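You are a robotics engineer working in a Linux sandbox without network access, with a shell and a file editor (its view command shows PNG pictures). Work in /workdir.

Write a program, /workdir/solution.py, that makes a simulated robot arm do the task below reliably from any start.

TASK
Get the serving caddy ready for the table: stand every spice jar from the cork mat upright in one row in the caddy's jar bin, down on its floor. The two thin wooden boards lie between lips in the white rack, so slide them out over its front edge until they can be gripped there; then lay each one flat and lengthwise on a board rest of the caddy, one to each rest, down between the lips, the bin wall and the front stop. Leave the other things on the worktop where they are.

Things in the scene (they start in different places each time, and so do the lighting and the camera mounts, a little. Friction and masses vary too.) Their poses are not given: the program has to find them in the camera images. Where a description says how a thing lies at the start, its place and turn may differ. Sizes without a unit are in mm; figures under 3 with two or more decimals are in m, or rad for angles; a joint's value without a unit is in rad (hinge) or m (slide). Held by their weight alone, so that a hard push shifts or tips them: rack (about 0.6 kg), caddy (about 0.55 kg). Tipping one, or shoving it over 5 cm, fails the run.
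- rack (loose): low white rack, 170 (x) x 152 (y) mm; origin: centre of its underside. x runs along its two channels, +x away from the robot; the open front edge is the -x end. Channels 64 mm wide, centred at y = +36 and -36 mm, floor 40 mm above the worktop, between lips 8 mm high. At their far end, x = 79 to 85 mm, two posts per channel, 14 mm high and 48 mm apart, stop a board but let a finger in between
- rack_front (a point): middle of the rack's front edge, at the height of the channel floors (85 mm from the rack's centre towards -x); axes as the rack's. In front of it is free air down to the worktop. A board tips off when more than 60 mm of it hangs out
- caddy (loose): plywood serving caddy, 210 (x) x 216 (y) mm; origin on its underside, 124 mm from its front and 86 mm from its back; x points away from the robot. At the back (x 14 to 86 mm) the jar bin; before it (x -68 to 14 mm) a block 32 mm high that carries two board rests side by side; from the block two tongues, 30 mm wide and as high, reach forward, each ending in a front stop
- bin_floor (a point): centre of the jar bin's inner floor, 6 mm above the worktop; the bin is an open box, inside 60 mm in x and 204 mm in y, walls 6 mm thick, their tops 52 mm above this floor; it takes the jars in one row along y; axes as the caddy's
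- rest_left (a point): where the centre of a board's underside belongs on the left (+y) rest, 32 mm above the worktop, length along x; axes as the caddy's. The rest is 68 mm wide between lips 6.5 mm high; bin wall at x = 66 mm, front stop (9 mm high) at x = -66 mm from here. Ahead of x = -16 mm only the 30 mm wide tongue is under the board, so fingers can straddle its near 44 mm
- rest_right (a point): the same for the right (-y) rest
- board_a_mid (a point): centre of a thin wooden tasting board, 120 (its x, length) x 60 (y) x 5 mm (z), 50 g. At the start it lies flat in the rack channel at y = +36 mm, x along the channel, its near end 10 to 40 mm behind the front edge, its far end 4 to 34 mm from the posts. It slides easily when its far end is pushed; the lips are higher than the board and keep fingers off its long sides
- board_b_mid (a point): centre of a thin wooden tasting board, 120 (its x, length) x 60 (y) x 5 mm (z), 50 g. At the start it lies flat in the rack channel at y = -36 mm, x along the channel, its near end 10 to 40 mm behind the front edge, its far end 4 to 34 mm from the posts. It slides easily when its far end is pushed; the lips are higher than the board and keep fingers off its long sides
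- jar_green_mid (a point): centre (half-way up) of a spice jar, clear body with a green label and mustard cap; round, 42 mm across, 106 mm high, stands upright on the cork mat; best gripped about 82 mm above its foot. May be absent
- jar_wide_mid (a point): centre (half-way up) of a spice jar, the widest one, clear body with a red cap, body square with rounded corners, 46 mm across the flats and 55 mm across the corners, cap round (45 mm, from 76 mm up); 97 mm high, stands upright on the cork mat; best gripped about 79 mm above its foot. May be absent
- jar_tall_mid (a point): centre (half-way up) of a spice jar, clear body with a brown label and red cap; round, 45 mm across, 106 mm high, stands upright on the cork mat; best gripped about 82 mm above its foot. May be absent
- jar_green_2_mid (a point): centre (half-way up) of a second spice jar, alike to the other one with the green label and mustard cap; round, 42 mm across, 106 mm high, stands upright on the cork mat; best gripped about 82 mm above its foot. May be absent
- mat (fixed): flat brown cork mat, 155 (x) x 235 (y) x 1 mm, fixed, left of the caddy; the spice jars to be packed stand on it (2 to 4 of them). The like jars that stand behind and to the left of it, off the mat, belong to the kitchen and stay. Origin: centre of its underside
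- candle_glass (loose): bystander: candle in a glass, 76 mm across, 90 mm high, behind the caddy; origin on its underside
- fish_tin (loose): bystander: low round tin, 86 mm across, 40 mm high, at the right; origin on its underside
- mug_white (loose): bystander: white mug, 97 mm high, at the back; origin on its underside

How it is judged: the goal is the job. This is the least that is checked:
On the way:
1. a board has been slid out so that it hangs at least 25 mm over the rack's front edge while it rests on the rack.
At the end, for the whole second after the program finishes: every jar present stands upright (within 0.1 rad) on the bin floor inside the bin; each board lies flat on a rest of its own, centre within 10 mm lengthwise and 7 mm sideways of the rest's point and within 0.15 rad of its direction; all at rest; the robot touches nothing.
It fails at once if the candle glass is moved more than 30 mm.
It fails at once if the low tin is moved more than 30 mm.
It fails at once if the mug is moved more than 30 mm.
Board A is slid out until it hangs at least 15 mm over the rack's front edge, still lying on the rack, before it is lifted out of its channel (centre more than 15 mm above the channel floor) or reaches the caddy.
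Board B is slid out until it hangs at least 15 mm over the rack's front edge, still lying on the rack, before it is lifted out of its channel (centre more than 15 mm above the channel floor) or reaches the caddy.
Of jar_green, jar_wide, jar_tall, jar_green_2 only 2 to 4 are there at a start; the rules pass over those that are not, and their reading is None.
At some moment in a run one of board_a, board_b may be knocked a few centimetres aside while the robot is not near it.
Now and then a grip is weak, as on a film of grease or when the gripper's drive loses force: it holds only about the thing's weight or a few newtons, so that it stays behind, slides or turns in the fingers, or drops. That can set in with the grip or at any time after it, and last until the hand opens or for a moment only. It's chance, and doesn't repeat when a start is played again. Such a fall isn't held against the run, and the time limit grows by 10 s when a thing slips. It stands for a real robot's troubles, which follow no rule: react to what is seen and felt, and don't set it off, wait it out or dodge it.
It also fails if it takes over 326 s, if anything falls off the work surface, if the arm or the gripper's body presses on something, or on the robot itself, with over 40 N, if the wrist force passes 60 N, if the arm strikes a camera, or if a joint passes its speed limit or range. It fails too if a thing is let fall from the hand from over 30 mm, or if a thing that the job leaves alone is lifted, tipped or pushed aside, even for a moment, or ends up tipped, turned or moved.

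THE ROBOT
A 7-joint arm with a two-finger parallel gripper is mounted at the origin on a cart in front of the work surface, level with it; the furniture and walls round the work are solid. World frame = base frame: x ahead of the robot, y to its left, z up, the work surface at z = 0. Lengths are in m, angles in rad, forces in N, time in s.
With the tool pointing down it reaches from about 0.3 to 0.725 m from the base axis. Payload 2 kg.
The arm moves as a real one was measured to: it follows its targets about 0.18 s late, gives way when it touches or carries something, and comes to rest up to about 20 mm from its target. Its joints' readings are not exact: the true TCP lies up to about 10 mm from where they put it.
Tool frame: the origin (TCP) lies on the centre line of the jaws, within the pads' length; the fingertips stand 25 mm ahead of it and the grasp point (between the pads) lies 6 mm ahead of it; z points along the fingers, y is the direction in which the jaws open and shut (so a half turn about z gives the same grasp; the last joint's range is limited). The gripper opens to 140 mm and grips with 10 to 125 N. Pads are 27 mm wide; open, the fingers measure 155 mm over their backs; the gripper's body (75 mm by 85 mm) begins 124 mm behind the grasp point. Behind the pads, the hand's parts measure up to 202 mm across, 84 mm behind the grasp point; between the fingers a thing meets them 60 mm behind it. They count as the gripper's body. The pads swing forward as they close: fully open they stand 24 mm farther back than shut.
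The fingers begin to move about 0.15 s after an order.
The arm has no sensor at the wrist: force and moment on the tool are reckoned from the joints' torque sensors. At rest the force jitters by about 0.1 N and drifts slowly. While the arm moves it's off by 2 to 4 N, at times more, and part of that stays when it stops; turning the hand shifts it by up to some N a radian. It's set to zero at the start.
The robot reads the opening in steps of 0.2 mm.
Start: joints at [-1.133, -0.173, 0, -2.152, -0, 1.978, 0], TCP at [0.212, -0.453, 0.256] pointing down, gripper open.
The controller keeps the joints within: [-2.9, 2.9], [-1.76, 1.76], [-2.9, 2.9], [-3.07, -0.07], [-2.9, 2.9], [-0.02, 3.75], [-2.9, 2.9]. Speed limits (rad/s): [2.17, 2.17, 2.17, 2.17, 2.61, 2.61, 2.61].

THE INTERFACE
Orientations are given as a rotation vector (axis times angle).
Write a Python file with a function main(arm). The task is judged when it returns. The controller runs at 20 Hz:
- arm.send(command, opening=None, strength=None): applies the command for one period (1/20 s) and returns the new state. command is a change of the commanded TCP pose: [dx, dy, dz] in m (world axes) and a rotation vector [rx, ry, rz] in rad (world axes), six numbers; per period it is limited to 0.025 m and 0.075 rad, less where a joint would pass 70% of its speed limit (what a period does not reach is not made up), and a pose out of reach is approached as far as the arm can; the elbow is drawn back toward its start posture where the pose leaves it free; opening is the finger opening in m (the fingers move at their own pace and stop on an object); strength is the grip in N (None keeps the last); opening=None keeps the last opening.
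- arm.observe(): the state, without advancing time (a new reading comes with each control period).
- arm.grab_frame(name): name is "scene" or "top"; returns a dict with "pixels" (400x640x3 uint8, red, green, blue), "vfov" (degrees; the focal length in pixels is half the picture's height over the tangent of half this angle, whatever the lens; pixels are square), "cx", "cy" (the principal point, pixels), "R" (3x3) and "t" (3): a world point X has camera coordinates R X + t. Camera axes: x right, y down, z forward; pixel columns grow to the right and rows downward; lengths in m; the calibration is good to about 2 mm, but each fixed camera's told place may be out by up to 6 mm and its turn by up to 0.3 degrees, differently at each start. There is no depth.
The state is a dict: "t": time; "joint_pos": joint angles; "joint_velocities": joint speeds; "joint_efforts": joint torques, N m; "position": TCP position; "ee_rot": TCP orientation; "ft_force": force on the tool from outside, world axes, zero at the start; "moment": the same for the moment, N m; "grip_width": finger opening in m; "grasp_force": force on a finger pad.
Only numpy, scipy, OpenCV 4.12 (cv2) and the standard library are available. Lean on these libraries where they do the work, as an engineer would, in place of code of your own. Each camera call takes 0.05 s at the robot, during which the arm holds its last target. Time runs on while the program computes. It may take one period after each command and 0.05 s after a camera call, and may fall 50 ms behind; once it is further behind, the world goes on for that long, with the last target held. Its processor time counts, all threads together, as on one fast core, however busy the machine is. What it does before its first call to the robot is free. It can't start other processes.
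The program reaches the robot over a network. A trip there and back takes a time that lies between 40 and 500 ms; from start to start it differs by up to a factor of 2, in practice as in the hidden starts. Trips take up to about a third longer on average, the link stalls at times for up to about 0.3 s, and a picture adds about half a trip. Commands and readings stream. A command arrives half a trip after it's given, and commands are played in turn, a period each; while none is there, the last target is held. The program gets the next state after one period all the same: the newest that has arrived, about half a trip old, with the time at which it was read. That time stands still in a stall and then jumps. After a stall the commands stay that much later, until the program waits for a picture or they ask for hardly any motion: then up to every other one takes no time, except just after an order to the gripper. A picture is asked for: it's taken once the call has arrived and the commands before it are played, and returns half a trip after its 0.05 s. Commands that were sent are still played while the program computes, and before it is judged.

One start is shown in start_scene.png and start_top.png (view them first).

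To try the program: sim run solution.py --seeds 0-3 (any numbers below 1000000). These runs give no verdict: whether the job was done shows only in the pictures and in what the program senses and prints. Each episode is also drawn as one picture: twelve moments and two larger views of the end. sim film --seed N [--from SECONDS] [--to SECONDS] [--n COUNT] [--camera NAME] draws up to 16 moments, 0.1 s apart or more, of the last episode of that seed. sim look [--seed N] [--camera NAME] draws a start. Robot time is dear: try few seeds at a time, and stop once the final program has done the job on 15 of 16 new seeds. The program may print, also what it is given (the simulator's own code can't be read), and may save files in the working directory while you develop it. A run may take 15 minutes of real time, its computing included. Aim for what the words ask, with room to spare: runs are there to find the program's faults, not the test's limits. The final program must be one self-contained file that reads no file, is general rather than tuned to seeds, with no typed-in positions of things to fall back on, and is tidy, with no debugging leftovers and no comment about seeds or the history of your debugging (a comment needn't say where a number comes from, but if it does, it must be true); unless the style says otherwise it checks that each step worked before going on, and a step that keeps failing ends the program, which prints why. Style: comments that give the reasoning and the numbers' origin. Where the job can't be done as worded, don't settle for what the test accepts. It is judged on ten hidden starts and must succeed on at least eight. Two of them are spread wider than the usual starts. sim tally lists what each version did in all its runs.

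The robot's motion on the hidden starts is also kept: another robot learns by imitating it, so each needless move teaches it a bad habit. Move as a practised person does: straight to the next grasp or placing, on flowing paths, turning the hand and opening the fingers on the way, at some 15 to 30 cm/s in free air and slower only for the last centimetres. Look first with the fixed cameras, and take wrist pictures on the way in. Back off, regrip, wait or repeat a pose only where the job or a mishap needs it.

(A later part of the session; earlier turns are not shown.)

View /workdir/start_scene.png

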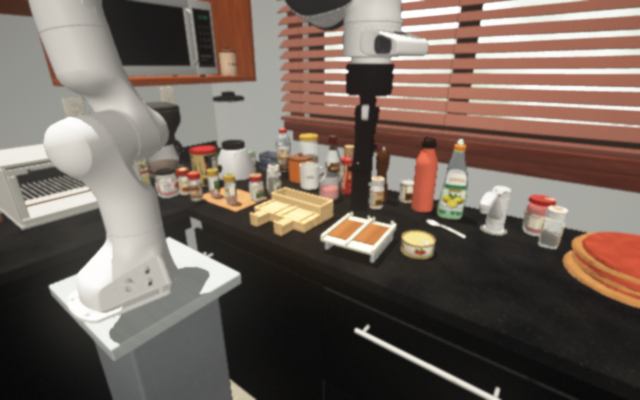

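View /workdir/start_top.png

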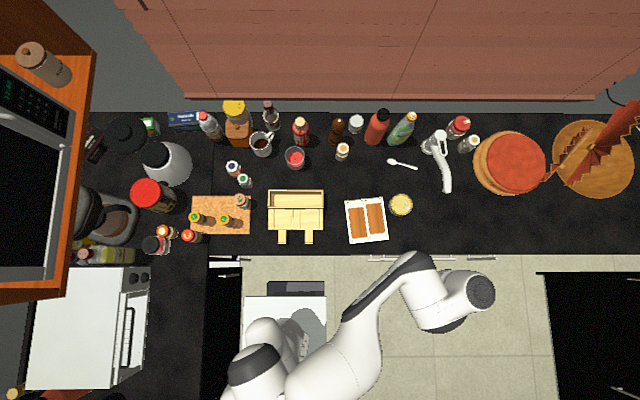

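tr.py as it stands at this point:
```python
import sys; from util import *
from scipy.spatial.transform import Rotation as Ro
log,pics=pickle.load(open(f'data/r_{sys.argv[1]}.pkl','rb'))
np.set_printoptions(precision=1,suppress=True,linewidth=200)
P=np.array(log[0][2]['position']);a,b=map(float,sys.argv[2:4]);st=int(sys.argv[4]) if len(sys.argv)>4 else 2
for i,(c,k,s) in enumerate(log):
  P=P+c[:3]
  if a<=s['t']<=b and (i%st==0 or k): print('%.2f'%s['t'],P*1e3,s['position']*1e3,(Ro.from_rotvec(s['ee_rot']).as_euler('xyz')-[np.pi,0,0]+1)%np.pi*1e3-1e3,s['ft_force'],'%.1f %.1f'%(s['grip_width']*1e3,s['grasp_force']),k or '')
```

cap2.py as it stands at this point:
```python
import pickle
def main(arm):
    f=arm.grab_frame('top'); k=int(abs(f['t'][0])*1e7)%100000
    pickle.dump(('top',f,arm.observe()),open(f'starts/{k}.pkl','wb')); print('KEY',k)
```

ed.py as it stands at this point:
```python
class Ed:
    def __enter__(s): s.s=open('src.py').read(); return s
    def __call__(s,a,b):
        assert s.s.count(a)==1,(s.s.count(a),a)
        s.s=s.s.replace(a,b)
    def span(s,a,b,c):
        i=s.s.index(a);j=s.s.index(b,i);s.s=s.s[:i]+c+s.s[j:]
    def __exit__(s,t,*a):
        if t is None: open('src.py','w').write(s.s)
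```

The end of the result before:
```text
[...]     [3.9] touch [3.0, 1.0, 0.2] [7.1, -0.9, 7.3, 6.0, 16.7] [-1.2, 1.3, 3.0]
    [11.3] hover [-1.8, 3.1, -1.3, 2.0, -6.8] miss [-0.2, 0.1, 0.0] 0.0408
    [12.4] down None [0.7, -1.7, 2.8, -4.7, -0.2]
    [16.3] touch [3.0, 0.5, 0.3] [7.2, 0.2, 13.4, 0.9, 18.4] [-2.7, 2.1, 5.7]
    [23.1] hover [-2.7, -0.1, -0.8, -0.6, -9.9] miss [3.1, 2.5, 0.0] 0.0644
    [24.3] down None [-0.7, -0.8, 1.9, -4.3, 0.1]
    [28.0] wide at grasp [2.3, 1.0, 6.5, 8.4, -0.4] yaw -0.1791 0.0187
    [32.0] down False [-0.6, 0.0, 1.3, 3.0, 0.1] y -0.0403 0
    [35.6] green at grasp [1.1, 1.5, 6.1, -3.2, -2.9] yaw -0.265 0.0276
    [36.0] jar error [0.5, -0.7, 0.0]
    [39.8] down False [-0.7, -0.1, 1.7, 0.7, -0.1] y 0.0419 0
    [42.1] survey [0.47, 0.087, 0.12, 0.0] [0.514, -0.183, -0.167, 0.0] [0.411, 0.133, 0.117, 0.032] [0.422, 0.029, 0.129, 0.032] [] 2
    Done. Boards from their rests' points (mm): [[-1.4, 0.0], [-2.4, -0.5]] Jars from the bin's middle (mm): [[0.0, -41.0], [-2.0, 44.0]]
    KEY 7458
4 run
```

```bash
cd /workdir; python tr.py 36161 21.3 22.9 1;python tr.py 36161 18.9 20.0 1; sim film --seed 1003 --from 21.6 --to 22.6 --n 4 --camera scene;  python -c "
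import cv2,glob,os,numpy as np
a=cv2.imread(sorted(glob.glob('pics/part_*_1003.png'),key=os.path.getmtime)[-1]);print(a.shape)
cv2.imwrite('pics/a.png',cv2.resize(np.vstack([np.hstack([a[y+180:y+290,x+200:x+350] for x in (0,600)]) for y in (0,450)]),None,fx=5,fy=5,interpolation=cv2.INTER_CUBIC))"
```

View /workdir/pics/a.png

```text
21.32 [398.9 -50.7  62.7] [381.2 -56.4  66.2] [  -1.3 -187.2   31.2] [-1.4  1.8  0.8] 57.5 45.6 
21.38 [396.8 -51.6  64.8] [381.2 -56.3  66. ] [  -1.4 -187.1   31.1] [-1.2  1.6  0.9] 57.5 45.6 
21.43 [397.7 -51.1  64.2] [381.8 -56.3  65.9] [  -2.3 -188.6   30.9] [-2.1  0.8  1.1] 57.5 45.6 
21.48 [398.1 -51.1  64. ] [383.1 -56.1  65.6] [  -4.1 -191.7   30.3] [-2.5  0.5  1.4] 57.5 45.6 
21.52 [398.8 -51.6  63.3] [384.7 -55.5  64.9] [  -4.9 -193.8   29.1] [-1.9  1.   1.3] 57.5 45.6 
21.57 [398.7 -52.3  63.1] [386.  -54.7  64.1] [  -4.4 -194.1   28.4] [-1.6  1.4  0.8] 57.5 45.6 
21.62 [398.8 -52.9  63.1] [386.8 -54.3  63.5] [  -3.2 -193.4   28.1] [-1.7  0.9  0.8] 57.5 45.6 
21.68 [399.4 -53.2  62.9] [387.6 -54.1  63.1] [  -2.4 -193.2   28.1] [-0.7  1.2  1. ] 57.5 45.6 
21.73 [399.6 -53.3  62.7] [388.3 -54.   62.7] [  -1.8 -193.2   28. ] [-1.9  0.8  0.7] 57.5 45.6 
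21.77 [399.8 -53.3  62.6] [389.  -53.8  62.4] [  -1.2 -193.2   28. ] [-1.8  0.8  0.8] 57.5 45.6 
21.82 [399.4 -53.3  56.4] [389.3 -53.6  62.1] [  -0.4 -192.6   28. ] [-1.4  0.6  1.1] 57.5 45.6 
21.88 [398.7 -53.5  55.7] [389.8 -53.5  61.9] [   0.  -192.5   28. ] [-1.7  1.   1. ] 57.5 45.6 
21.93 [397.7 -53.6  54.2] [390.2 -53.5  61.7] [   0.1 -192.9   28. ] [-1.5  0.9  1.1] 57.5 45.6 
21.98 [396.4 -53.8  51.9] [390.6 -53.5  61.5] [   0.1 -193.3   27.9] [-1.6  0.6  0.6] 57.5 45.6 
22.02 [395.  -54.   49.3] [391.  -53.7  61.2] [  -0.3 -194.4   27.9] [-1.8  0.9  0.9] 57.5 45.6 
22.07 [394.2 -54.1  46.8] [391.7 -53.9  60.4] [  -1.1 -196.3   28. ] [-0.7  1.1  0.1] 57.5 45.6 
22.12 [394.1 -54.2  47. ] [392.  -54.1  59.1] [  -1.2 -196.9   27.9] [0.1 1.5 0.2] 57.5 45.6 
22.18 [394.  -54.3  47.8] [392.1 -54.   57.5] [  -1.  -196.7   27.9] [-0.2  1.9  0.5] 57.5 45.6 
22.23 [393.1 -54.1  47.5] [392.3 -54.1  55.8] [  -0.9 -197.1   27.9] [-0.4  1.1  2.6] 57.5 45.8 
22.27 [392.1 -53.9  47.3] [392.9 -54.4  54.5] [  -1.7 -199.5   28.1] [-1.5  1.1  3.7] 57.5 45.9 
22.32 [390.2 -53.4  48.1] [393.7 -54.7  53.6] [  -2.9 -202.6   28.3] [-2.6 -0.   4.8] 57.5 45.9 
22.38 [388.  -52.9  49.6] [394.2 -54.9  53. ] [  -3.6 -204.6   28.4] [-3.6  0.3  6.4] 57.5 45.9 
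22.43 [386.8 -53.3  51.2] [394.2 -54.9  52.8] [  -3.6 -204.6   28.4] [-3.3  0.6  5.8] 57.5 45.9 
22.48 [386.5 -53.6  51.2] [394.1 -54.9  52.8] [  -3.6 -204.5   28.5] [-3.2  0.4  5.9] 57.5 46.0 
22.52 [384.2 -53.8  63.6] [394.1 -54.9  52.8] [  -3.6 -204.5   28.5] [-3.2  0.4  6. ] 57.5 46.0 
22.57 [382.2 -52.7  68.8] [394.1 -54.9  52.8] [  -3.6 -204.5   28.6] [-3.3  0.5  6.1] 57.5 46.0 
22.62 [381.7 -52.5  69.6] [394.1 -54.9  52.8] [  -3.6 -204.5   28.5] [-3.1  0.6  5.9] 57.5 46.0 
22.68 [381.  -52.4  70.8] [394.1 -55.   52.9] [  -3.7 -204.8   28.5] [-3.   1.   5.9] 57.5 45.9 
22.73 [382.1 -52.3  67.1] [394.1 -54.9  53.4] [  -3.7 -204.8   28.6] [-0.4  0.6  3.7] 57.5 45.8 
22.77 [381.1 -52.5  69.1] [393.7 -54.8  55.2] [  -3.  -204.    28.7] [-0.2  0.   2. ] 57.5 45.7 
22.82 [380.6 -52.7  70. ] [391.8 -54.   57.3] [  -0.1 -198.9   28.6] [-1.4  1.1  0.6] 57.5 45.6 
22.88 [380.1 -52.9  71.1] [389.8 -53.2  59.6] [   2.6 -194.1   28.7] [-0.7 -0.3 -0.5] 57.5 45.6 
18.94 [ 400.  -270.8   54.1] [ 397.3 -268.4   54.6] [  -0.8 -193.3   60.1] [-2.2  0.9  0.6] 64.2 0.0 
18.99 [ 400.  -270.8   54.1] [ 397.4 -268.4   54.7] [  -1.1 -193.7   60.3] [-3.8  1.7  5.4] 58.0 41.0 
19.04 [ 400.  -270.8   54.1] [ 397.5 -268.4   54.9] [  -1.4 -194.1   60.5] [-3.6  1.4  3.6] 58.0 40.9 
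19.09 [ 400.1 -270.8   54.1] [ 397.5 -268.4   54.9] [  -1.5 -194.1   60.5] [-3.8  1.5  3.5] 58.0 40.9 
19.14 [ 397.9 -269.6   62.6] [ 397.5 -268.4   54.8] [  -1.4 -194.    60.5] [-3.8  1.6  3.3] 58.0 40.9 
19.19 [ 395.6 -268.6   70.7] [ 397.6 -268.4   54.9] [  -1.5 -194.1   60.7] [-3.7  1.6  3.3] 58.0 40.9 
19.24 [ 393.6 -268.6   79.6] [ 397.5 -268.3   54.8] [  -1.4 -194.    60.6] [-3.7  1.6  3.4] 58.0 40.9 
19.29 [ 394.  -270.6   88.3] [ 397.5 -268.4   54.8] [  -1.5 -194.1   60.6] [-3.8  1.5  3.3] 58.0 40.9 
19.34 [ 395.5 -271.3   98.9] [ 397.6 -268.5   55.1] [  -1.8 -194.4   60.6] [-3.1  1.9  0.6] 58.0 40.7 
19.39 [ 393.8 -264.8   96.4] [ 397.8 -268.5   55.7] [  -2.2 -195.    61. ] [-2.2  0.9 -1.5] 58.0 40.6 
19.44 [ 393.3 -255.7   97.9] [ 397.5 -268.3   57.2] [  -1.5 -193.7   61.7] [-1.6  1.  -2. ] 58.0 40.6 
19.49 [ 393.6 -245.6   99.9] [ 397.  -268.1   60.6] [   0.1 -190.9   61.6] [-1.4  0.5 -1.5] 58.0 40.6 
19.54 [ 395.  -236.2   99.8] [ 397.1 -268.4   66.1] [   1.8 -188.9   61.2] [-1.5  0.6 -0.6] 58.0 40.5 
19.59 [ 395.4 -227.9  102.1] [ 398.  -268.7   73.2] [   2.2 -189.8   60.1] [ 0.2 -0.5 -0.6] 58.0 40.6 
19.64 [ 395.5 -217.1  104.1] [ 399.  -268.1   80. ] [   1.2 -192.9   58.8] [-1.7  0.6  1. ] 59.5 7.6 
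19.69 [ 394.6 -205.   105. ] [ 399.5 -265.7   85.9] [   1.3 -195.1   57.3] [-0.3  0.1  1.3] 57.5 45.7 
19.74 [ 393.8 -194.   105.4] [ 400.5 -261.5   90.5] [   0.3 -197.9   56.1] [-2.  -0.9  0.4] 57.5 45.6 
19.79 [ 392.9 -181.2  105.5] [ 401.7 -255.1   93.8] [  -2.1 -200.6   55.3] [-0.9 -1.8  0.6] 57.5 45.6 
19.84 [ 391.9 -167.8  105.6] [ 402.4 -245.9   95.7] [  -2.8 -200.6   54.8] [-1.4 -2.   1.2] 57.5 45.6 
19.89 [ 390.9 -154.   105.6] [ 402.8 -234.6   96.9] [  -2.3 -199.1   54.2] [-1.  -1.1  1. ] 57.5 45.6 
19.94 [ 390.4 -139.6  105.7] [ 402.9 -221.8   97.6] [  -1.2 -197.1   53.9] [-0.7  1.4  0.1] 57.5 45.6 
19.99 [ 390.3 -124.5  105.8] [ 402.7 -208.6   98.1] [  -0.1 -195.    54. ] [-0.6  0.6 -1.3] 57.5 45.6 
picture: /workdir/pics/part_11_1003.png
(900, 1200, 3)
```

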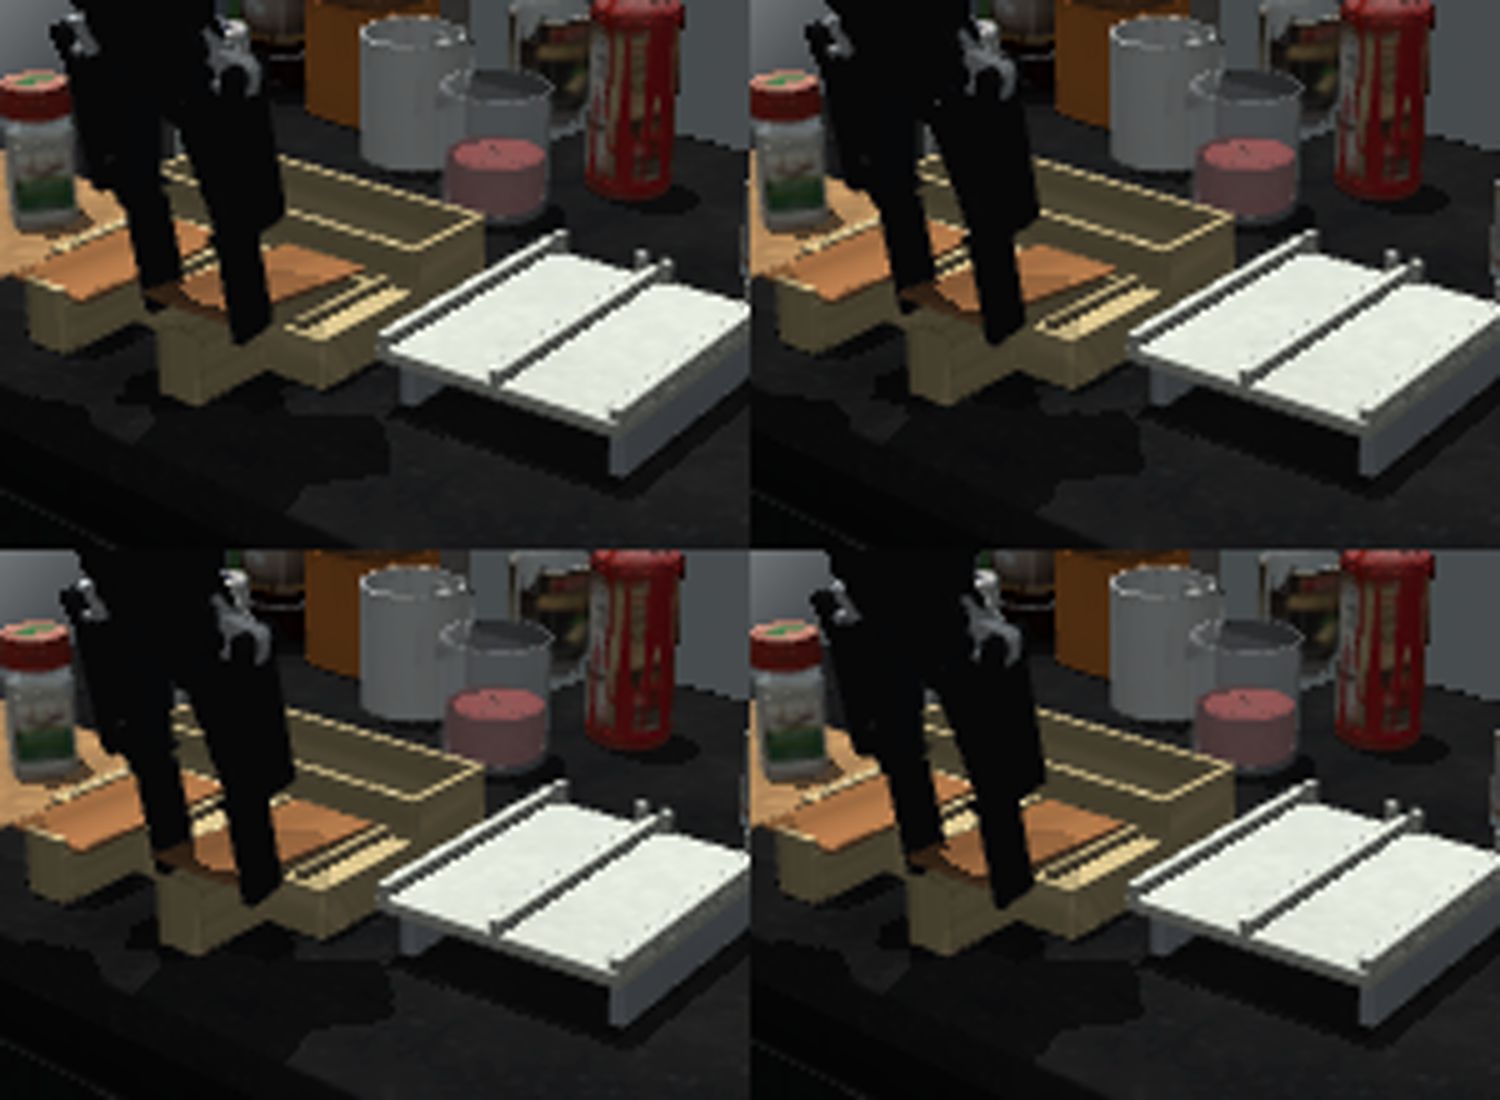

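```bash
cd /workdir; S=$(sim run cap2.py --seeds 1000-1002,1004,1005,1011,1012,1014-1017,1019-1021 | awk '/^seed.*ran/{s=$2} /KEY (20835|58982|78307)/{printf "%s",s}' | tr ':' ',' | sed 's/,$//'); echo $S; sim run dev.py --seeds $S 2>&1 | grep -v -e 'tip contrast' -e drawn -e gate -e overhang -e printed -e gripped
```

```text
1002,1012,1016
seed 1002: ran (53.29 s, 0.14 s of it while the program computed)
  peaks (forces smoothed over 0.04 s; joint_speed as a share of its limit): {'wrist_N': 8.65, 'joint_speed': 0.6}
    [0.2] survey [0.563, -0.132, -0.151, 0.0] [0.43, -0.379, -0.045, 0.0] [0.441, -0.344, -0.044, 0.04] [0.423, -0.415, -0.044, 0.04] [('wide', [0.422, 0.159, 0.001]), ('tall', [0.389, 0.249, 0.001]), ('green', [0.505, 0.247, 0.001])] 0
    [3.3] touch [6.0, -5.0, 0.2] [6.7, -2.6, 10.3, 4.0, 18.4] [-0.3, 3.8, 8.2]
    [10.5] hover [4.0, -0.6, -1.4, -3.4, -2.5] miss [1.2, 4.9, 0.0] 0.022
    [11.8] down None [-1.1, -2.2, 2.6, 0.6, -0.2]
    [15.6] touch [5.5, -5.0, -0.1] [3.5, -2.9, 10.7, -0.3, 13.9] [0.1, 3.0, 5.3]
    [22.4] hover [0.3, -0.1, -0.8, -1.2, -4.6] miss [-3.4, 1.7, 0.0] 0.0125
    [23.6] down None [1.1, 0.2, 2.9, -3.5, 1.8]
    [27.8] wide at grasp [-1.1, 1.6, 5.9, 10.2, -5.0] yaw 0.1468 0.0137
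    [32.5] down True [1.4, 0.3, 2.6, 1.0, 0.8] y -0.0612 0
    [36.3] tall at grasp [-1.6, -0.5, 9.0, -1.9, -3.9] yaw -0.0019 0.0
    [36.7] jar error [3.4, -2.8, 0.0]
    [41.2] down False [-0.5, -0.1, 1.6, 1.7, 0.9] y 0.0005 0
    [44.9] green at grasp [0.9, 1.8, 5.8, -3.0, 0.1] yaw -0.003 0.0
    [45.3] jar error [-2.7, 0.3, 0.0]
    [49.2] down False [-0.0, 0.5, 1.8, -0.6, 1.3] y 0.0625 0
    [51.9] survey [0.563, -0.132, -0.151, 0.0] [0.429, -0.382, -0.048, 0.0] [0.516, -0.069, -0.166, 0.032] [0.506, -0.176, -0.143, 0.032] [] 3
    Done. Boards from their rests' points (mm): [[-3.9, 3.3], [2.1, -0.1]] Jars from the bin's middle (mm): [[4.0, -63.0], [-3.0, 0.0], [-1.0, 64.0]]
    KEY 20835
seed 1012: ran (53.69 s, 0.21 s of it while the program computed)
  peaks (forces smoothed over 0.04 s; joint_speed as a share of its limit): {'wrist_N': 7.49, 'joint_speed': 0.57}
    [0.1] survey [0.599, -0.108, -0.153, 0.0] [0.485, -0.359, 0.141, 0.0] [0.494, -0.321, 0.141, 0.04] [0.481, -0.396, 0.139, 0.04] [('tall', [0.59, 0.361, 0.001]), ('green', [0.594, 0.256, 0.001]), ('green', [0.47, 0.272, 0.001])] 0
    [3.3] touch [9.0, -1.0, -0.0] [5.5, -0.2, 7.5, 3.5, 12.4] [-0.6, 2.4, 5.3]
    [10.4] hover [3.1, 0.3, -0.9, -5.0, -2.2] miss [-0.7, 3.1, 0.0] -0.018
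    [11.4] down None [-1.0, -0.3, 2.5, 4.4, 0.6]
    [15.0] touch [9.0, -0.5, -0.4] [3.7, -1.7, 9.4, 0.8, 12.5] [0.4, 0.7, 5.1]
    [21.7] hover [-1.2, 0.2, -0.7, -1.7, -4.5] miss [-2.8, 2.1, 0.0] -0.0062
    [22.8] down None [0.3, 0.2, 1.4, 0.4, -0.2]
    [27.1] green at grasp [1.2, 0.1, 5.9, 3.4, -1.7] yaw 0.0034 0.0
    [32.4] down True [1.9, 0.1, 2.4, 0.2, 0.8] y -0.0622 0
    [36.5] green at grasp [2.3, 1.6, 6.7, -2.2, -5.1] yaw -0.0022 0.0
    [36.9] jar error [0.9, -2.0, 0.0]
    [41.4] down False [0.3, 0.0, 2.0, 1.2, 0.9] y -0.0027 0
    [45.7] tall at grasp [1.9, 0.7, 7.9, -1.5, -1.0] yaw -0.5251 0.3088
    [45.9] jar error [-1.5, 0.2, 0.0]
    [50.2] down False [-0.8, 0.6, 1.8, 0.9, 1.5] y 0.0601 0
    [52.3] survey [0.599, -0.108, -0.153, 0.0] [0.482, -0.365, 0.14, 0.0] [0.546, -0.05, -0.165, 0.032] [0.54, -0.152, -0.162, 0.032] [] 3
    Done. Boards from their rests' points (mm): [[-9.3, -2.9], [0.5, -0.3]] Jars from the bin's middle (mm): [[1.0, -64.0], [-2.0, -2.0], [-1.0, 62.0]]
    KEY 58982
seed 1016: ran (60.02 s, 0.28 s of it while the program computed)
  peaks (forces smoothed over 0.04 s; joint_speed as a share of its limit): {'wrist_N': 7.46, 'joint_speed': 0.6}
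    [0.2] survey [0.539, -0.049, 0.068, 0.0] [0.526, -0.27, -0.065, 0.0] [0.529, -0.235, -0.061, 0.04] [0.534, -0.308, -0.063, 0.04] [('wide', [0.376, 0.179, 0.001]), ('tall', [0.496, 0.369, 0.001]), ('green', [0.422, 0.213, 0.001])] 0
    [3.7] touch [-2.0, 4.0, -0.1] [6.5, -0.1, 7.6, 3.8, 14.1] [-1.0, 1.8, 3.3]
    [10.6] hover [2.1, 1.8, -1.0, 5.9, 0.3] miss [-2.3, -0.1, 0.0] 0.0104
    [11.7] down None [4.0, 0.4, 6.1, -6.3, 13.0]
    [12.7] hover [-2.0, 2.3, -0.8, 1.9, -6.6] miss [0.8, -0.2, 0.0] -0.0033
    [14.2] down None [4.7, -1.3, 6.8, 2.6, 15.4]
    [17.8] touch [-1.5, 4.0, -0.4] [3.5, -2.9, 10.8, -0.1, 13.2] [-1.4, 1.6, 6.2]
    [24.4] hover [-2.3, -0.7, -1.7, 1.2, -7.2] miss [-0.9, -1.6, 0.0] -0.0174
    [25.5] down None [0.4, 0.6, 2.8, -0.2, 2.5]
    [29.4] green at grasp [0.8, -0.2, 7.0, 1.3, -3.6] yaw -0.5223 0.0524
    30.7 s: the thing slipped from the fingers
    [32.5] survey [0.539, -0.049, 0.068, 0.0] [0.526, -0.271, -0.055, 0.0] [0.487, -0.001, 0.085, 0.032] [0.49, -0.104, 0.077, 0.032] [('wide', [0.377, 0.179, 0.001]), ('tall', [0.495, 0.369, 0.001]), ('green', [0.415, 0.218, 0.001])] 0
    [35.0] green at grasp [1.5, -0.2, 5.9, 0.5, -3.5] yaw -0.5231 0.0524
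    [39.8] down True [0.6, 1.0, 2.3, 1.9, 2.6] y -0.0632 0
    [43.2] wide at grasp [-3.7, 0.9, 4.8, -1.7, -4.6] yaw -0.2151 0.0358
    [43.5] jar error [-0.1, 2.9, 0.0]
    [47.9] down False [1.1, 0.2, 1.7, 2.2, 0.8] y 0.0004 0
    [51.7] tall at grasp [1.5, 0.9, 5.8, -5.2, -2.1] yaw -0.7906 0.0785
    [52.0] jar error [0.1, 0.2, 0.0]
    [56.3] down False [-0.8, 0.4, 1.0, 1.2, 0.9] y 0.0628 0
    [58.6] survey [0.539, -0.049, 0.068, 0.0] [0.526, -0.271, -0.062, 0.0] [0.487, -0.001, 0.081, 0.032] [0.492, -0.101, 0.067, 0.032] [] 3
    Done. Boards from their rests' points (mm): [[3.0, -0.4], [0.9, 3.8]] Jars from the bin's middle (mm): [[0.0, -60.0], [-0.0, 1.0], [-3.0, 66.0]]
    KEY 78307
3 run
```

```bash
cd /workdir; python tr.py 78307 7.6 10.6 1 | awk '{print $1,$(NF-1),$NF}' | tr '\n' ';'; echo; python tr.py 27675 14 16.7 1 | awk '{print $1,$(NF-1),$NF}' | tr '\n' ';'; echo;  python tr.py 78307 29.6 30.8 1; python tr.py 78307 10.9 11.8 1
```

```text
7.60 95.0 0.0;7.65 95.0 0.0;7.70 85.2 0.0;7.75 72.7 0.0;7.80 60.2 0.3;7.85 58.0 41.0;7.90 58.0 41.0;7.95 58.0 41.0;8.00 58.0 41.0;8.05 58.0 41.0;8.10 58.0 41.0;8.16 58.0 41.0;8.20 58.0 41.0;8.25 58.0 41.0;8.30 58.0 41.0;8.35 58.0 41.0;8.40 58.0 41.0;8.45 58.0 40.9;8.50 58.0 41.0;8.55 58.0 41.0;8.60 58.0 41.0;8.66 58.0 41.0;8.70 58.0 41.0;8.75 58.0 41.0;8.80 58.0 41.0;8.85 58.0 41.0;8.90 58.0 41.0;8.95 58.0 41.0;9.01 58.0 41.0;9.05 58.0 41.0;9.10 58.0 41.0;9.15 58.0 41.0;9.20 58.0 41.0;9.25 58.0 41.0;9.30 58.0 41.0;9.35 58.0 41.0;9.40 58.0 41.0;9.45 58.0 41.0;9.50 58.0 41.0;9.55 58.0 41.0;9.60 58.0 41.0;9.65 58.0 41.0;9.70 58.0 41.0;9.75 58.0 41.0;9.81 58.0 41.0;9.85 58.0 41.0;9.90 58.0 41.0;9.95 58.0 41.0;10.00 58.0 41.0;10.05 58.0 41.0;10.10 58.0 41.0;10.15 58.0 41.0;10.20 58.0 41.0;10.25 58.0 41.0;10.30 58.0 41.0;
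14.03 58.0 40.1;14.08 58.0 40.1;14.13 58.0 40.1;14.18 58.0 40.1;14.23 58.0 40.0;14.28 58.0 40.0;14.32 58.0 40.1;14.38 58.4 30.9;14.43 59.8 5.8;14.48 57.5 45.8;14.53 57.5 45.7;14.58 57.5 45.7;14.63 57.5 45.7;14.68 57.5 45.7;14.72 57.5 45.7;14.78 57.5 45.7;14.83 57.5 45.7;14.88 57.5 45.7;14.93 57.5 45.7;14.98 57.5 45.7;15.03 57.5 45.7;15.08 57.5 45.7;15.13 57.5 45.7;15.18 57.5 45.7;15.23 57.5 45.7;15.28 57.5 45.7;15.32 57.5 45.7;15.38 57.5 45.7;15.43 57.5 45.7;15.47 57.5 45.7;15.53 57.5 45.7;15.57 57.5 45.7;15.63 57.5 45.7;15.68 57.5 45.7;15.73 57.5 45.7;15.78 57.5 45.7;15.82 57.5 45.7;15.88 57.5 45.7;15.93 57.5 45.7;15.97 57.5 45.7;16.03 57.5 45.7;16.08 57.5 45.7;16.13 57.5 45.7;16.18 57.5 45.7;16.23 57.5 45.7;16.28 57.5 45.7;16.33 57.5 45.7;16.38 57.5 45.7;16.43 57.5 45.7;16.48 57.5 45.7;16.52 57.5 45.7;
29.76 [437.7 214.4  93.1] [433.8 214.7  94.4] [   2.7    1.8 1116.5] [ 0.3  1.4 -0.6] 56.0 0.0 
29.81 [437.7 214.4  93.1] [433.8 214.8  94.4] [   2.2    1.6 1116.8] [1.5 1.  0.1] 43.5 0.0 
29.86 [437.7 214.4  93.1] [434.1 215.   94.6] [   1.3    0.8 1116.9] [0.  1.4 0.1] 39.7 39.3 
29.91 [437.7 214.4  93.1] [434.2 215.1  94.6] [   1.2    0.7 1116.9] [0.  1.6 1.3] 39.7 39.5 
29.96 [437.7 214.4  93.1] [434.2 215.1  94.6] [   1.2    0.7 1116.9] [-0.1  1.6  1.5] 39.7 39.6 
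30.01 [435.6 215.2 102.5] [434.2 215.   94.6] [   1.2    0.7 1116.8] [-0.3  1.6  1.3] 39.7 39.5 
30.06 [433.4 215.9 111.6] [434.2 215.   94.6] [   1.2    0.7 1116.8] [-0.3  1.7  1.1] 39.7 39.5 
30.11 [431.6 216.4 121.3] [434.2 215.   94.6] [   1.3    0.7 1116.8] [-0.2  1.7  1.2] 39.7 39.5 
30.16 [431.5 216.3 129.5] [434.2 215.   94.6] [   1.3    0.6 1116.7] [-0.4  1.7  1.1] 39.7 39.5 
30.21 [431.4 216.2 139.6] [434.3 215.   94.7] [   1.1    0.5 1116.8] [-0.1  1.7  0.6] 39.7 39.2 
30.26 [431.3 216.2 151.7] [434.4 215.   94.8] [   0.9    0.2 1116.7] [-0.5  1.8 -1.1] 40.4 21.4 
30.31 [431.3 216.2 165.7] [434.7 215.   95.6] [   0.3   -0.2 1116.4] [-0.6  1.7 -1.1] 40.8 10.0 
30.36 [437.6 219.  148. ] [434.5 214.6  97.7] [   1.2    2.  1116.1] [-1.2  2.2 -2. ] 40.8 8.8 
30.41 [434.7 215.9 146.8] [434.4 214.  101.8] [   2.4    5.3 1115.7] [-0.8  1.2 -3.5] 40.8 8.2 
30.46 [437.2 215.7 142.1] [434.6 213.6 108.1] [   3.3    8.  1115.1] [-0.4  2.1 -2.8] 40.8 7.3 
30.51 [439.1 215.4 136.2] [435.  213.5 116.5] [   3.7    9.9 1114.6] [-0.2  1.3 -2. ] 40.8 6.1 
30.56 [438.7 215.  129.5] [435.6 213.4 126.9] [   3.7   11.4 1114. ] [-0.6  1.1  0.7] 40.8 4.1 
30.61 [438.7 215.1 124.5] [437.9 214.1 137. ] [  -1.9    8.  1114.1] [0.6 0.8 2.6] 33.9 0.0 
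30.66 [437.5 216.1 138.3] [440.4 215.5 144.1] [  -9.2    1.5 1114.9] [0.2 0.8 3.2] 13.8 0.0 
30.71 [436.  216.2 149.8] [441.4 216.2 147.2] [ -13.8   -2.7 1115.8] [-1.2  1.6  2.7] 0.7 0.0 
30.76 [431.6 216.3 155.4] [440.8 216.6 147.2] [ -13.8   -2.7 1117. ] [-0.5  1.8  2.7] 0.0 0.0 
10.93 [457.5  -8.9  61.3] [445.4  -7.6  64.5] [  -0.2 -345.4   69. ] [-1.3  0.2  0. ] 57.8 45.5 
10.98 [457.2  -8.3  60.9] [446.8  -7.3  63.8] [  -0.7 -345.8   65.9] [-0.7  1.4  1.5] 57.8 45.5 
11.03 [457.4  -7.8  54.9] [447.5  -6.9  62.7] [  -0.3 -344.4   62.6] [-0.3  1.6  1.4] 57.8 45.5 
11.08 [457.9  -7.2  54.7] [447.8  -6.7  61.7] [   0.5 -342.8   59.9] [-0.4  1.2  0.7] 57.8 45.5 
11.13 [458.5  -7.3  53.9] [448.1  -6.7  61. ] [   0.7 -341.9   57.9] [-0.5  1.4  0.6] 57.8 45.5 
11.19 [458.5  -7.3  52.1] [448.4  -6.7  60.3] [   0.6 -341.4   56.5] [-0.7  1.   0.1] 57.8 45.5 
11.23 [458.5  -7.3  50.1] [448.5  -6.7  59.8] [   0.7 -341.2   55.6] [-1.   1.6  0.1] 57.8 45.5 
11.28 [458.5  -7.4  47.9] [448.9  -7.1  59. ] [  -0.5 -342.5   55.1] [-0.3  1.1  0.5] 57.8 45.5 
11.33 [458.5  -7.5  48.1] [449.1  -7.4  57.8] [  -1.3 -343.3   54.7] [0.2 0.8 0.5] 57.8 45.5 
11.38 [458.3  -7.9  48.7] [449.2  -7.3  56.2] [  -0.7 -343.5   54. ] [-0.7  0.8  0. ] 57.8 45.6 
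11.43 [457.6  -7.9  47.6] [449.6  -7.4  54.9] [   0.1 -345.1   53.3] [-1.9  0.6  2.3] 57.8 45.6 
11.48 [456.4  -7.4  46.7] [450.7  -7.4  54.2] [   0.3 -348.6   52.8] [-1.6  1.   2.3] 57.8 45.7 
11.53 [454.   -5.9  47.1] [451.8  -7.4  53.6] [   0.3 -352.3   52.7] [-1.5  1.   3.1] 57.8 45.7 
11.58 [450.8  -5.   48.5] [452.4  -7.4  52.8] [   0.5 -353.8   53. ] [-2.6  0.6  4.7] 57.8 45.8 
11.63 [448.2  -5.3  50.2] [452.4  -7.5  52.1] [   0.  -354.    53.7] [-3.   1.3  6.4] 57.8 45.8 
11.68 [446.7  -7.2  49.8] [452.4  -7.5  51.8] [  -0.1 -354.    53.7] [-2.8  0.9  6.5] 57.8 45.8 
11.73 [445.8  -7.9  49.6] [452.4  -7.5  51.8] [  -0.2 -354.1   53.8] [-2.9  1.2  6.5] 57.8 45.9 
11.78 [443.7  -8.5  61.4] [452.4  -7.5  51.9] [  -0.1 -354.2   53.7] [-2.9  1.2  6.6] 57.8 45.8
```

```bash
cd /workdir; python - <<'EOF'
from ed import Ed
with Ed() as r:
    r('read up to 3 and 1.5 mm more','read up to 3.5 and 1.5 mm more')
    r('return -0.010 < x < 0.0075','return -0.011 < x < 0.0075')
EOF
grep -v '#D' src.py > solution.py; python -m pyflakes solution.py; awk 'length>120' solution.py; md5sum solution.py; sim run solution.py --seeds 700-707 | grep -v -e drawn -e printed:
```

```text
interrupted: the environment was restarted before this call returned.
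```

Call bash:
```json
{"restart": true}
```

```bash
cd /workdir; grep -n 'return -0.01\|read up to' src.py solution.py; grep -v '#D' src.py | diff - solution.py && echo same; python -m pyflakes solution.py; grep -n '#D\|log(\|seed' solution.py; timeout 30 sim tally | tail -12; pgrep -af 'sim run'
```

```text
src.py:900:        Boards pushed against the stop or a lip read up to 3.5 and 1.5 mm more than that.
src.py:904:        return -0.011 < x < 0.0075 and max(abs(y - 0.016 * skew), abs(y + 0.06 * skew)) < 0.0056
solution.py:895:        Boards pushed against the stop or a lip read up to 3.5 and 1.5 mm more than that.
solution.py:899:        return -0.011 < x < 0.0075 and max(abs(y - 0.016 * skew), abs(y + 0.06 * skew)) < 0.0056
same
version 18, dev.py: 3 runs, on seeds 301,402,406; peak wrist force 10 N, highest fall 0 mm, largest shift of a thing to be left alone 0 mm
version 19, solution.py: 8 runs, on seeds 400-407; peak wrist force 14 N, highest fall 8 mm, largest shift of a thing to be left alone 0 mm
version 20, solution.py: 8 runs, on seeds 500-507; peak wrist force 26 N, highest fall 21 mm, largest shift of a thing to be left alone 0 mm
version 21, dev.py: 2 runs, on seeds 502,505; peak wrist force 11 N, highest fall 1 mm, largest shift of a thing to be left alone 0 mm
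version 22, dev.py: 1 runs, on seeds 505; peak wrist force 10 N, highest fall 0 mm, largest shift of a thing to be left alone 0 mm
version 23, dev2.py: 1 runs, on seeds 502; peak wrist force 8 N, highest fall 0 mm, largest shift of a thing to be left alone 0 mm
version 24, dev2.py: 1 runs, on seeds 502; peak wrist force 19 N, highest fall 0 mm, largest shift of a thing to be left alone 0 mm
version 25, solution.py: 8 runs, on seeds 600-607; peak wrist force 12 N, highest fall 0 mm, largest shift of a thing to be left alone 0 mm
version 26, dev.py: 1 runs, on seeds 606; peak wrist force 0 N, highest fall 0 mm, largest shift of a thing to be left alone 0 mm
version 27, cap2.py: 62 runs, on seeds 1000-1047; peak wrist force 0 N, highest fall 0 mm, largest shift of a thing to be left alone 0 mm
version 28, dev.py: 7 runs, on seeds 1002-1003,1012-1013,1016,1018,1036; peak wrist force 9 N, highest fall 0 mm, largest shift of a thing to be left alone 0 mm
version 29, solution.py as it stands: 4 runs, on seeds 700-703; peak wrist force 7 N, highest fall 0 mm, largest shift of a thing to be left alone 0 mm
```

```bash
cd /workdir; grep -l 'seed 70[0-3]' /tmp/bash_jobs.*/*/stdout 2>/dev/null | xargs -r cat; ls pics | grep '_70[0-9]'; timeout 270 sim run solution.py --seeds 704-711 > final_a.txt 2>&1; echo rc $?; grep -v -e drawn -e printed: final_a.txt
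```

```text
rc 124
seed 704: ran (62.63 s, 0.21 s of it while the program computed)
  peaks (forces smoothed over 0.04 s; joint_speed as a share of its limit): {'wrist_N': 7.92, 'joint_speed': 0.63}
    Done. Boards from their rests' points (mm): [[-9.0, 2.6], [1.5, 0.6]] Jars from the bin's middle (mm): [[-1.0, -76.0], [1.0, -26.0], [-0.0, 21.0], [-1.0, 75.0]]
seed 705: ran (44.09 s, 0.21 s of it while the program computed)
  peaks (forces smoothed over 0.04 s; joint_speed as a share of its limit): {'wrist_N': 8.81, 'joint_speed': 0.55}
    Done. Boards from their rests' points (mm): [[-2.2, -2.0], [1.5, 1.2]] Jars from the bin's middle (mm): [[-2.0, -43.0], [-0.0, 47.0]]
seed 706: ran (72.8 s, 0.28 s of it while the program computed)
  peaks (forces smoothed over 0.04 s; joint_speed as a share of its limit): {'wrist_N': 18.32, 'joint_speed': 0.47}
    37.5 s: the grip went weak
    Done. Boards from their rests' points (mm): [[-2.5, -1.2], [5.4, 4.0]] Jars from the bin's middle (mm): [[-2.0, -76.0], [-2.0, -30.0], [-0.0, 22.0], [-1.0, 67.0]]
seed 707: ran (56.44 s, 0.22 s of it while the program computed)
  peaks (forces smoothed over 0.04 s; joint_speed as a share of its limit): {'wrist_N': 9.06, 'joint_speed': 0.58}
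    Done. Boards from their rests' points (mm): [[0.2, 1.8], [-8.2, 2.6]] Jars from the bin's middle (mm): [[-1.0, -62.0], [-1.0, -1.0], [-1.0, 61.0]]
```

```bash
cd /workdir; pkill -f 'sim run'; timeout 330 sim run solution.py --seeds 700-703 > final_b.txt 2>&1; echo rc $?; grep -v -e printed: final_b.txt; timeout 20 sim tally | tail -2
```

```text
rc 0
seed 700: ran (51.88 s, 0.18 s of it while the program computed)
  peaks (forces smoothed over 0.04 s; joint_speed as a share of its limit): {'wrist_N': 8.61, 'joint_speed': 0.43}
    Done. Boards from their rests' points (mm): [[0.3, -1.0], [3.9, -1.6]] Jars from the bin's middle (mm): [[1.0, -61.0], [-1.0, 2.0], [-1.0, 61.0]]
seed 701: ran (57.21 s, 0.27 s of it while the program computed)
  peaks (forces smoothed over 0.04 s; joint_speed as a share of its limit): {'wrist_N': 8.46, 'joint_speed': 0.45}
    Done. Boards from their rests' points (mm): [[-2.2, 0.2], [5.2, 2.8]] Jars from the bin's middle (mm): [[-2.0, -80.0], [-2.0, -29.0], [-2.0, 18.0], [-1.0, 70.0]]
seed 702: ran (76.35 s, 0.41 s of it while the program computed)
  peaks (forces smoothed over 0.04 s; joint_speed as a share of its limit): {'wrist_N': 9.17, 'joint_speed': 0.62}
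    29.3 s: the grip went weak
    52.8 s: the grip went weak
    Done. Boards from their rests' points (mm): [[-2.1, -0.9], [4.3, 3.7]] Jars from the bin's middle (mm): [[-2.0, -76.0], [1.0, -27.0], [-4.0, 19.0], [-2.0, 79.0]]
seed 703: ran (62.22 s, 0.25 s of it while the program computed)
  peaks (forces smoothed over 0.04 s; joint_speed as a share of its limit): {'wrist_N': 8.34, 'joint_speed': 0.57}
    Done. Boards from their rests' points (mm): [[-2.3, -3.0], [-1.0, -0.7]] Jars from the bin's middle (mm): [[-2.0, -77.0], [1.0, -25.0], [0.0, 24.0], [-2.0, 74.0]]
seed 700 drawn, picture: /workdir/pics/film_184_700.png
seed 701 drawn, picture: /workdir/pics/film_184_701.png
seed 702 drawn, picture: /workdir/pics/film_184_702.png
seed 703 drawn, picture: /workdir/pics/film_184_703.png
4 run
version 28, dev.py: 7 runs, on seeds 1002-1003,1012-1013,1016,1018,1036; peak wrist force 9 N, highest fall 0 mm, largest shift of a thing to be left alone 0 mm
version 29, solution.py as it stands: 16 runs, on seeds 700-711; peak wrist force 18 N, highest fall 3 mm, largest shift of a thing to be left alone 0 mm
```

```bash
cd /workdir; timeout 280 sim run solution.py --seeds 708-711 > final_c.txt 2>&1; echo rc $?; grep -v -e printed: -e drawn final_c.txt; timeout 10 sim tally | tail -1
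```

View /workdir/pics/film_184_702.png

```text
rc 0
seed 708: ran (54.43 s, 0.15 s of it while the program computed)
  peaks (forces smoothed over 0.04 s; joint_speed as a share of its limit): {'wrist_N': 9.12, 'joint_speed': 0.5}
    Done. Boards from their rests' points (mm): [[-0.2, -3.8], [3.7, -1.3]] Jars from the bin's middle (mm): [[1.0, -61.0], [-1.0, -1.0], [-2.0, 63.0]]
seed 709: ran (59.72 s, 0.19 s of it while the program computed)
  peaks (forces smoothed over 0.04 s; joint_speed as a share of its limit): {'wrist_N': 7.55, 'joint_speed': 0.57}
    Done. Boards from their rests' points (mm): [[-0.4, -1.0], [-6.1, -2.2]] Jars from the bin's middle (mm): [[-3.0, -72.0], [-2.0, -28.0], [1.0, 20.0], [-3.0, 78.0]]
seed 710: ran (59.36 s, 0.17 s of it while the program computed)
  peaks (forces smoothed over 0.04 s; joint_speed as a share of its limit): {'wrist_N': 7.81, 'joint_speed': 0.62}
    Done. Boards from their rests' points (mm): [[-0.7, 1.2], [4.4, 3.6]] Jars from the bin's middle (mm): [[-1.0, -75.0], [0.0, -22.0], [-2.0, 23.0], [-1.0, 74.0]]
seed 711: ran (67.94 s, 0.26 s of it while the program computed)
  peaks (forces smoothed over 0.04 s; joint_speed as a share of its limit): {'wrist_N': 9.15, 'joint_speed': 0.53}
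    53.4 s: the grip went weak
    Done. Boards from their rests' points (mm): [[2.6, 1.1], [-0.1, 0.8]] Jars from the bin's middle (mm): [[-1.0, -75.0], [1.0, -27.0], [0.0, 21.0], [-7.0, 71.0]]
4 run
version 29, solution.py as it stands: 20 runs, on seeds 700-711; peak wrist force 18 N, highest fall 3 mm, largest shift of a thing to be left alone 0 mm
```

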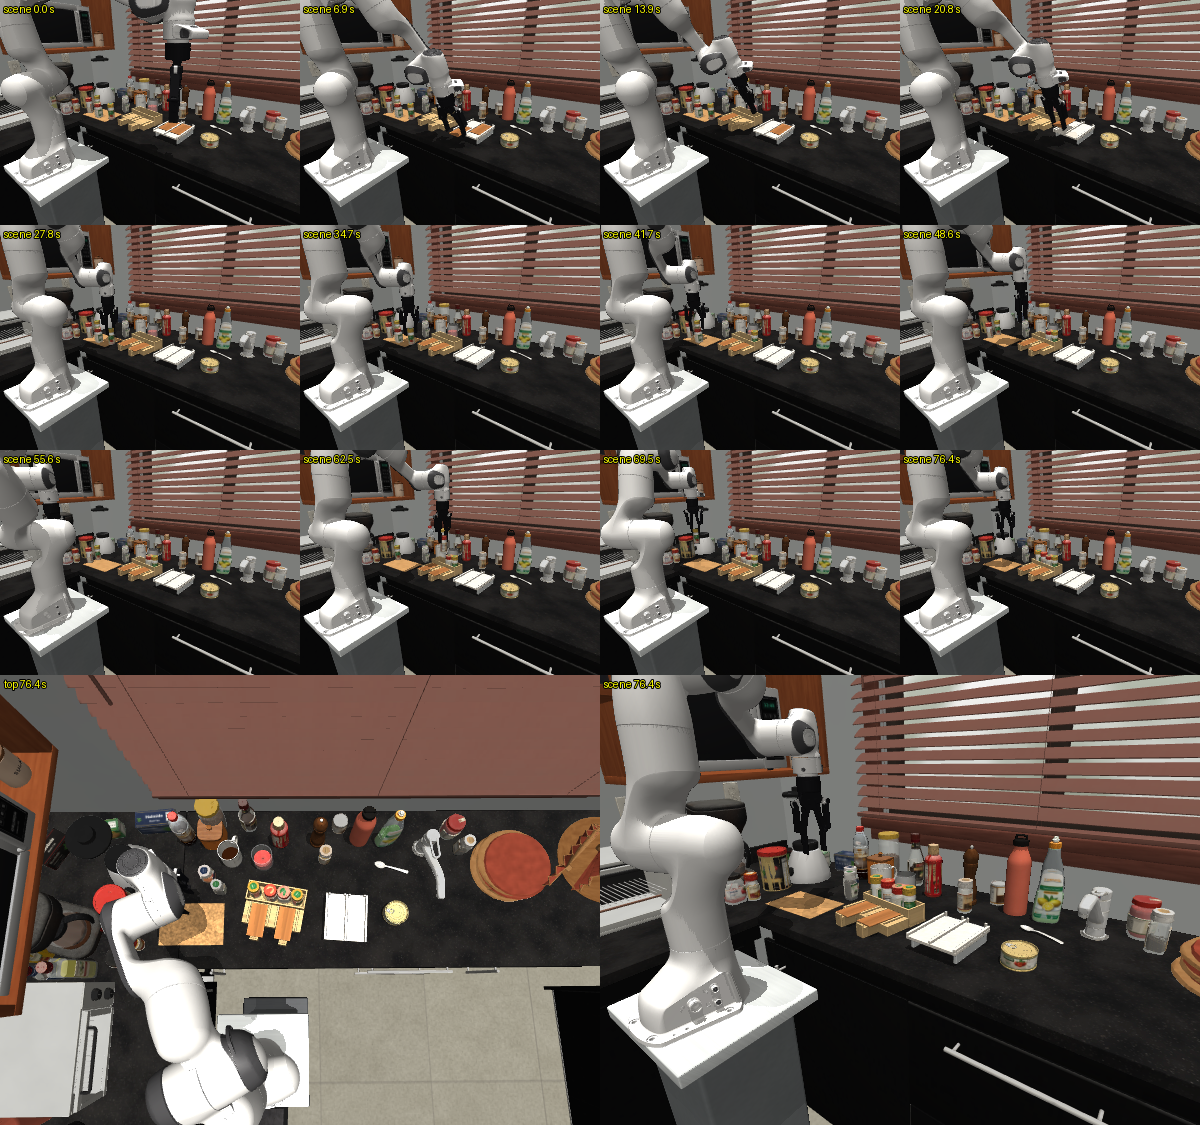

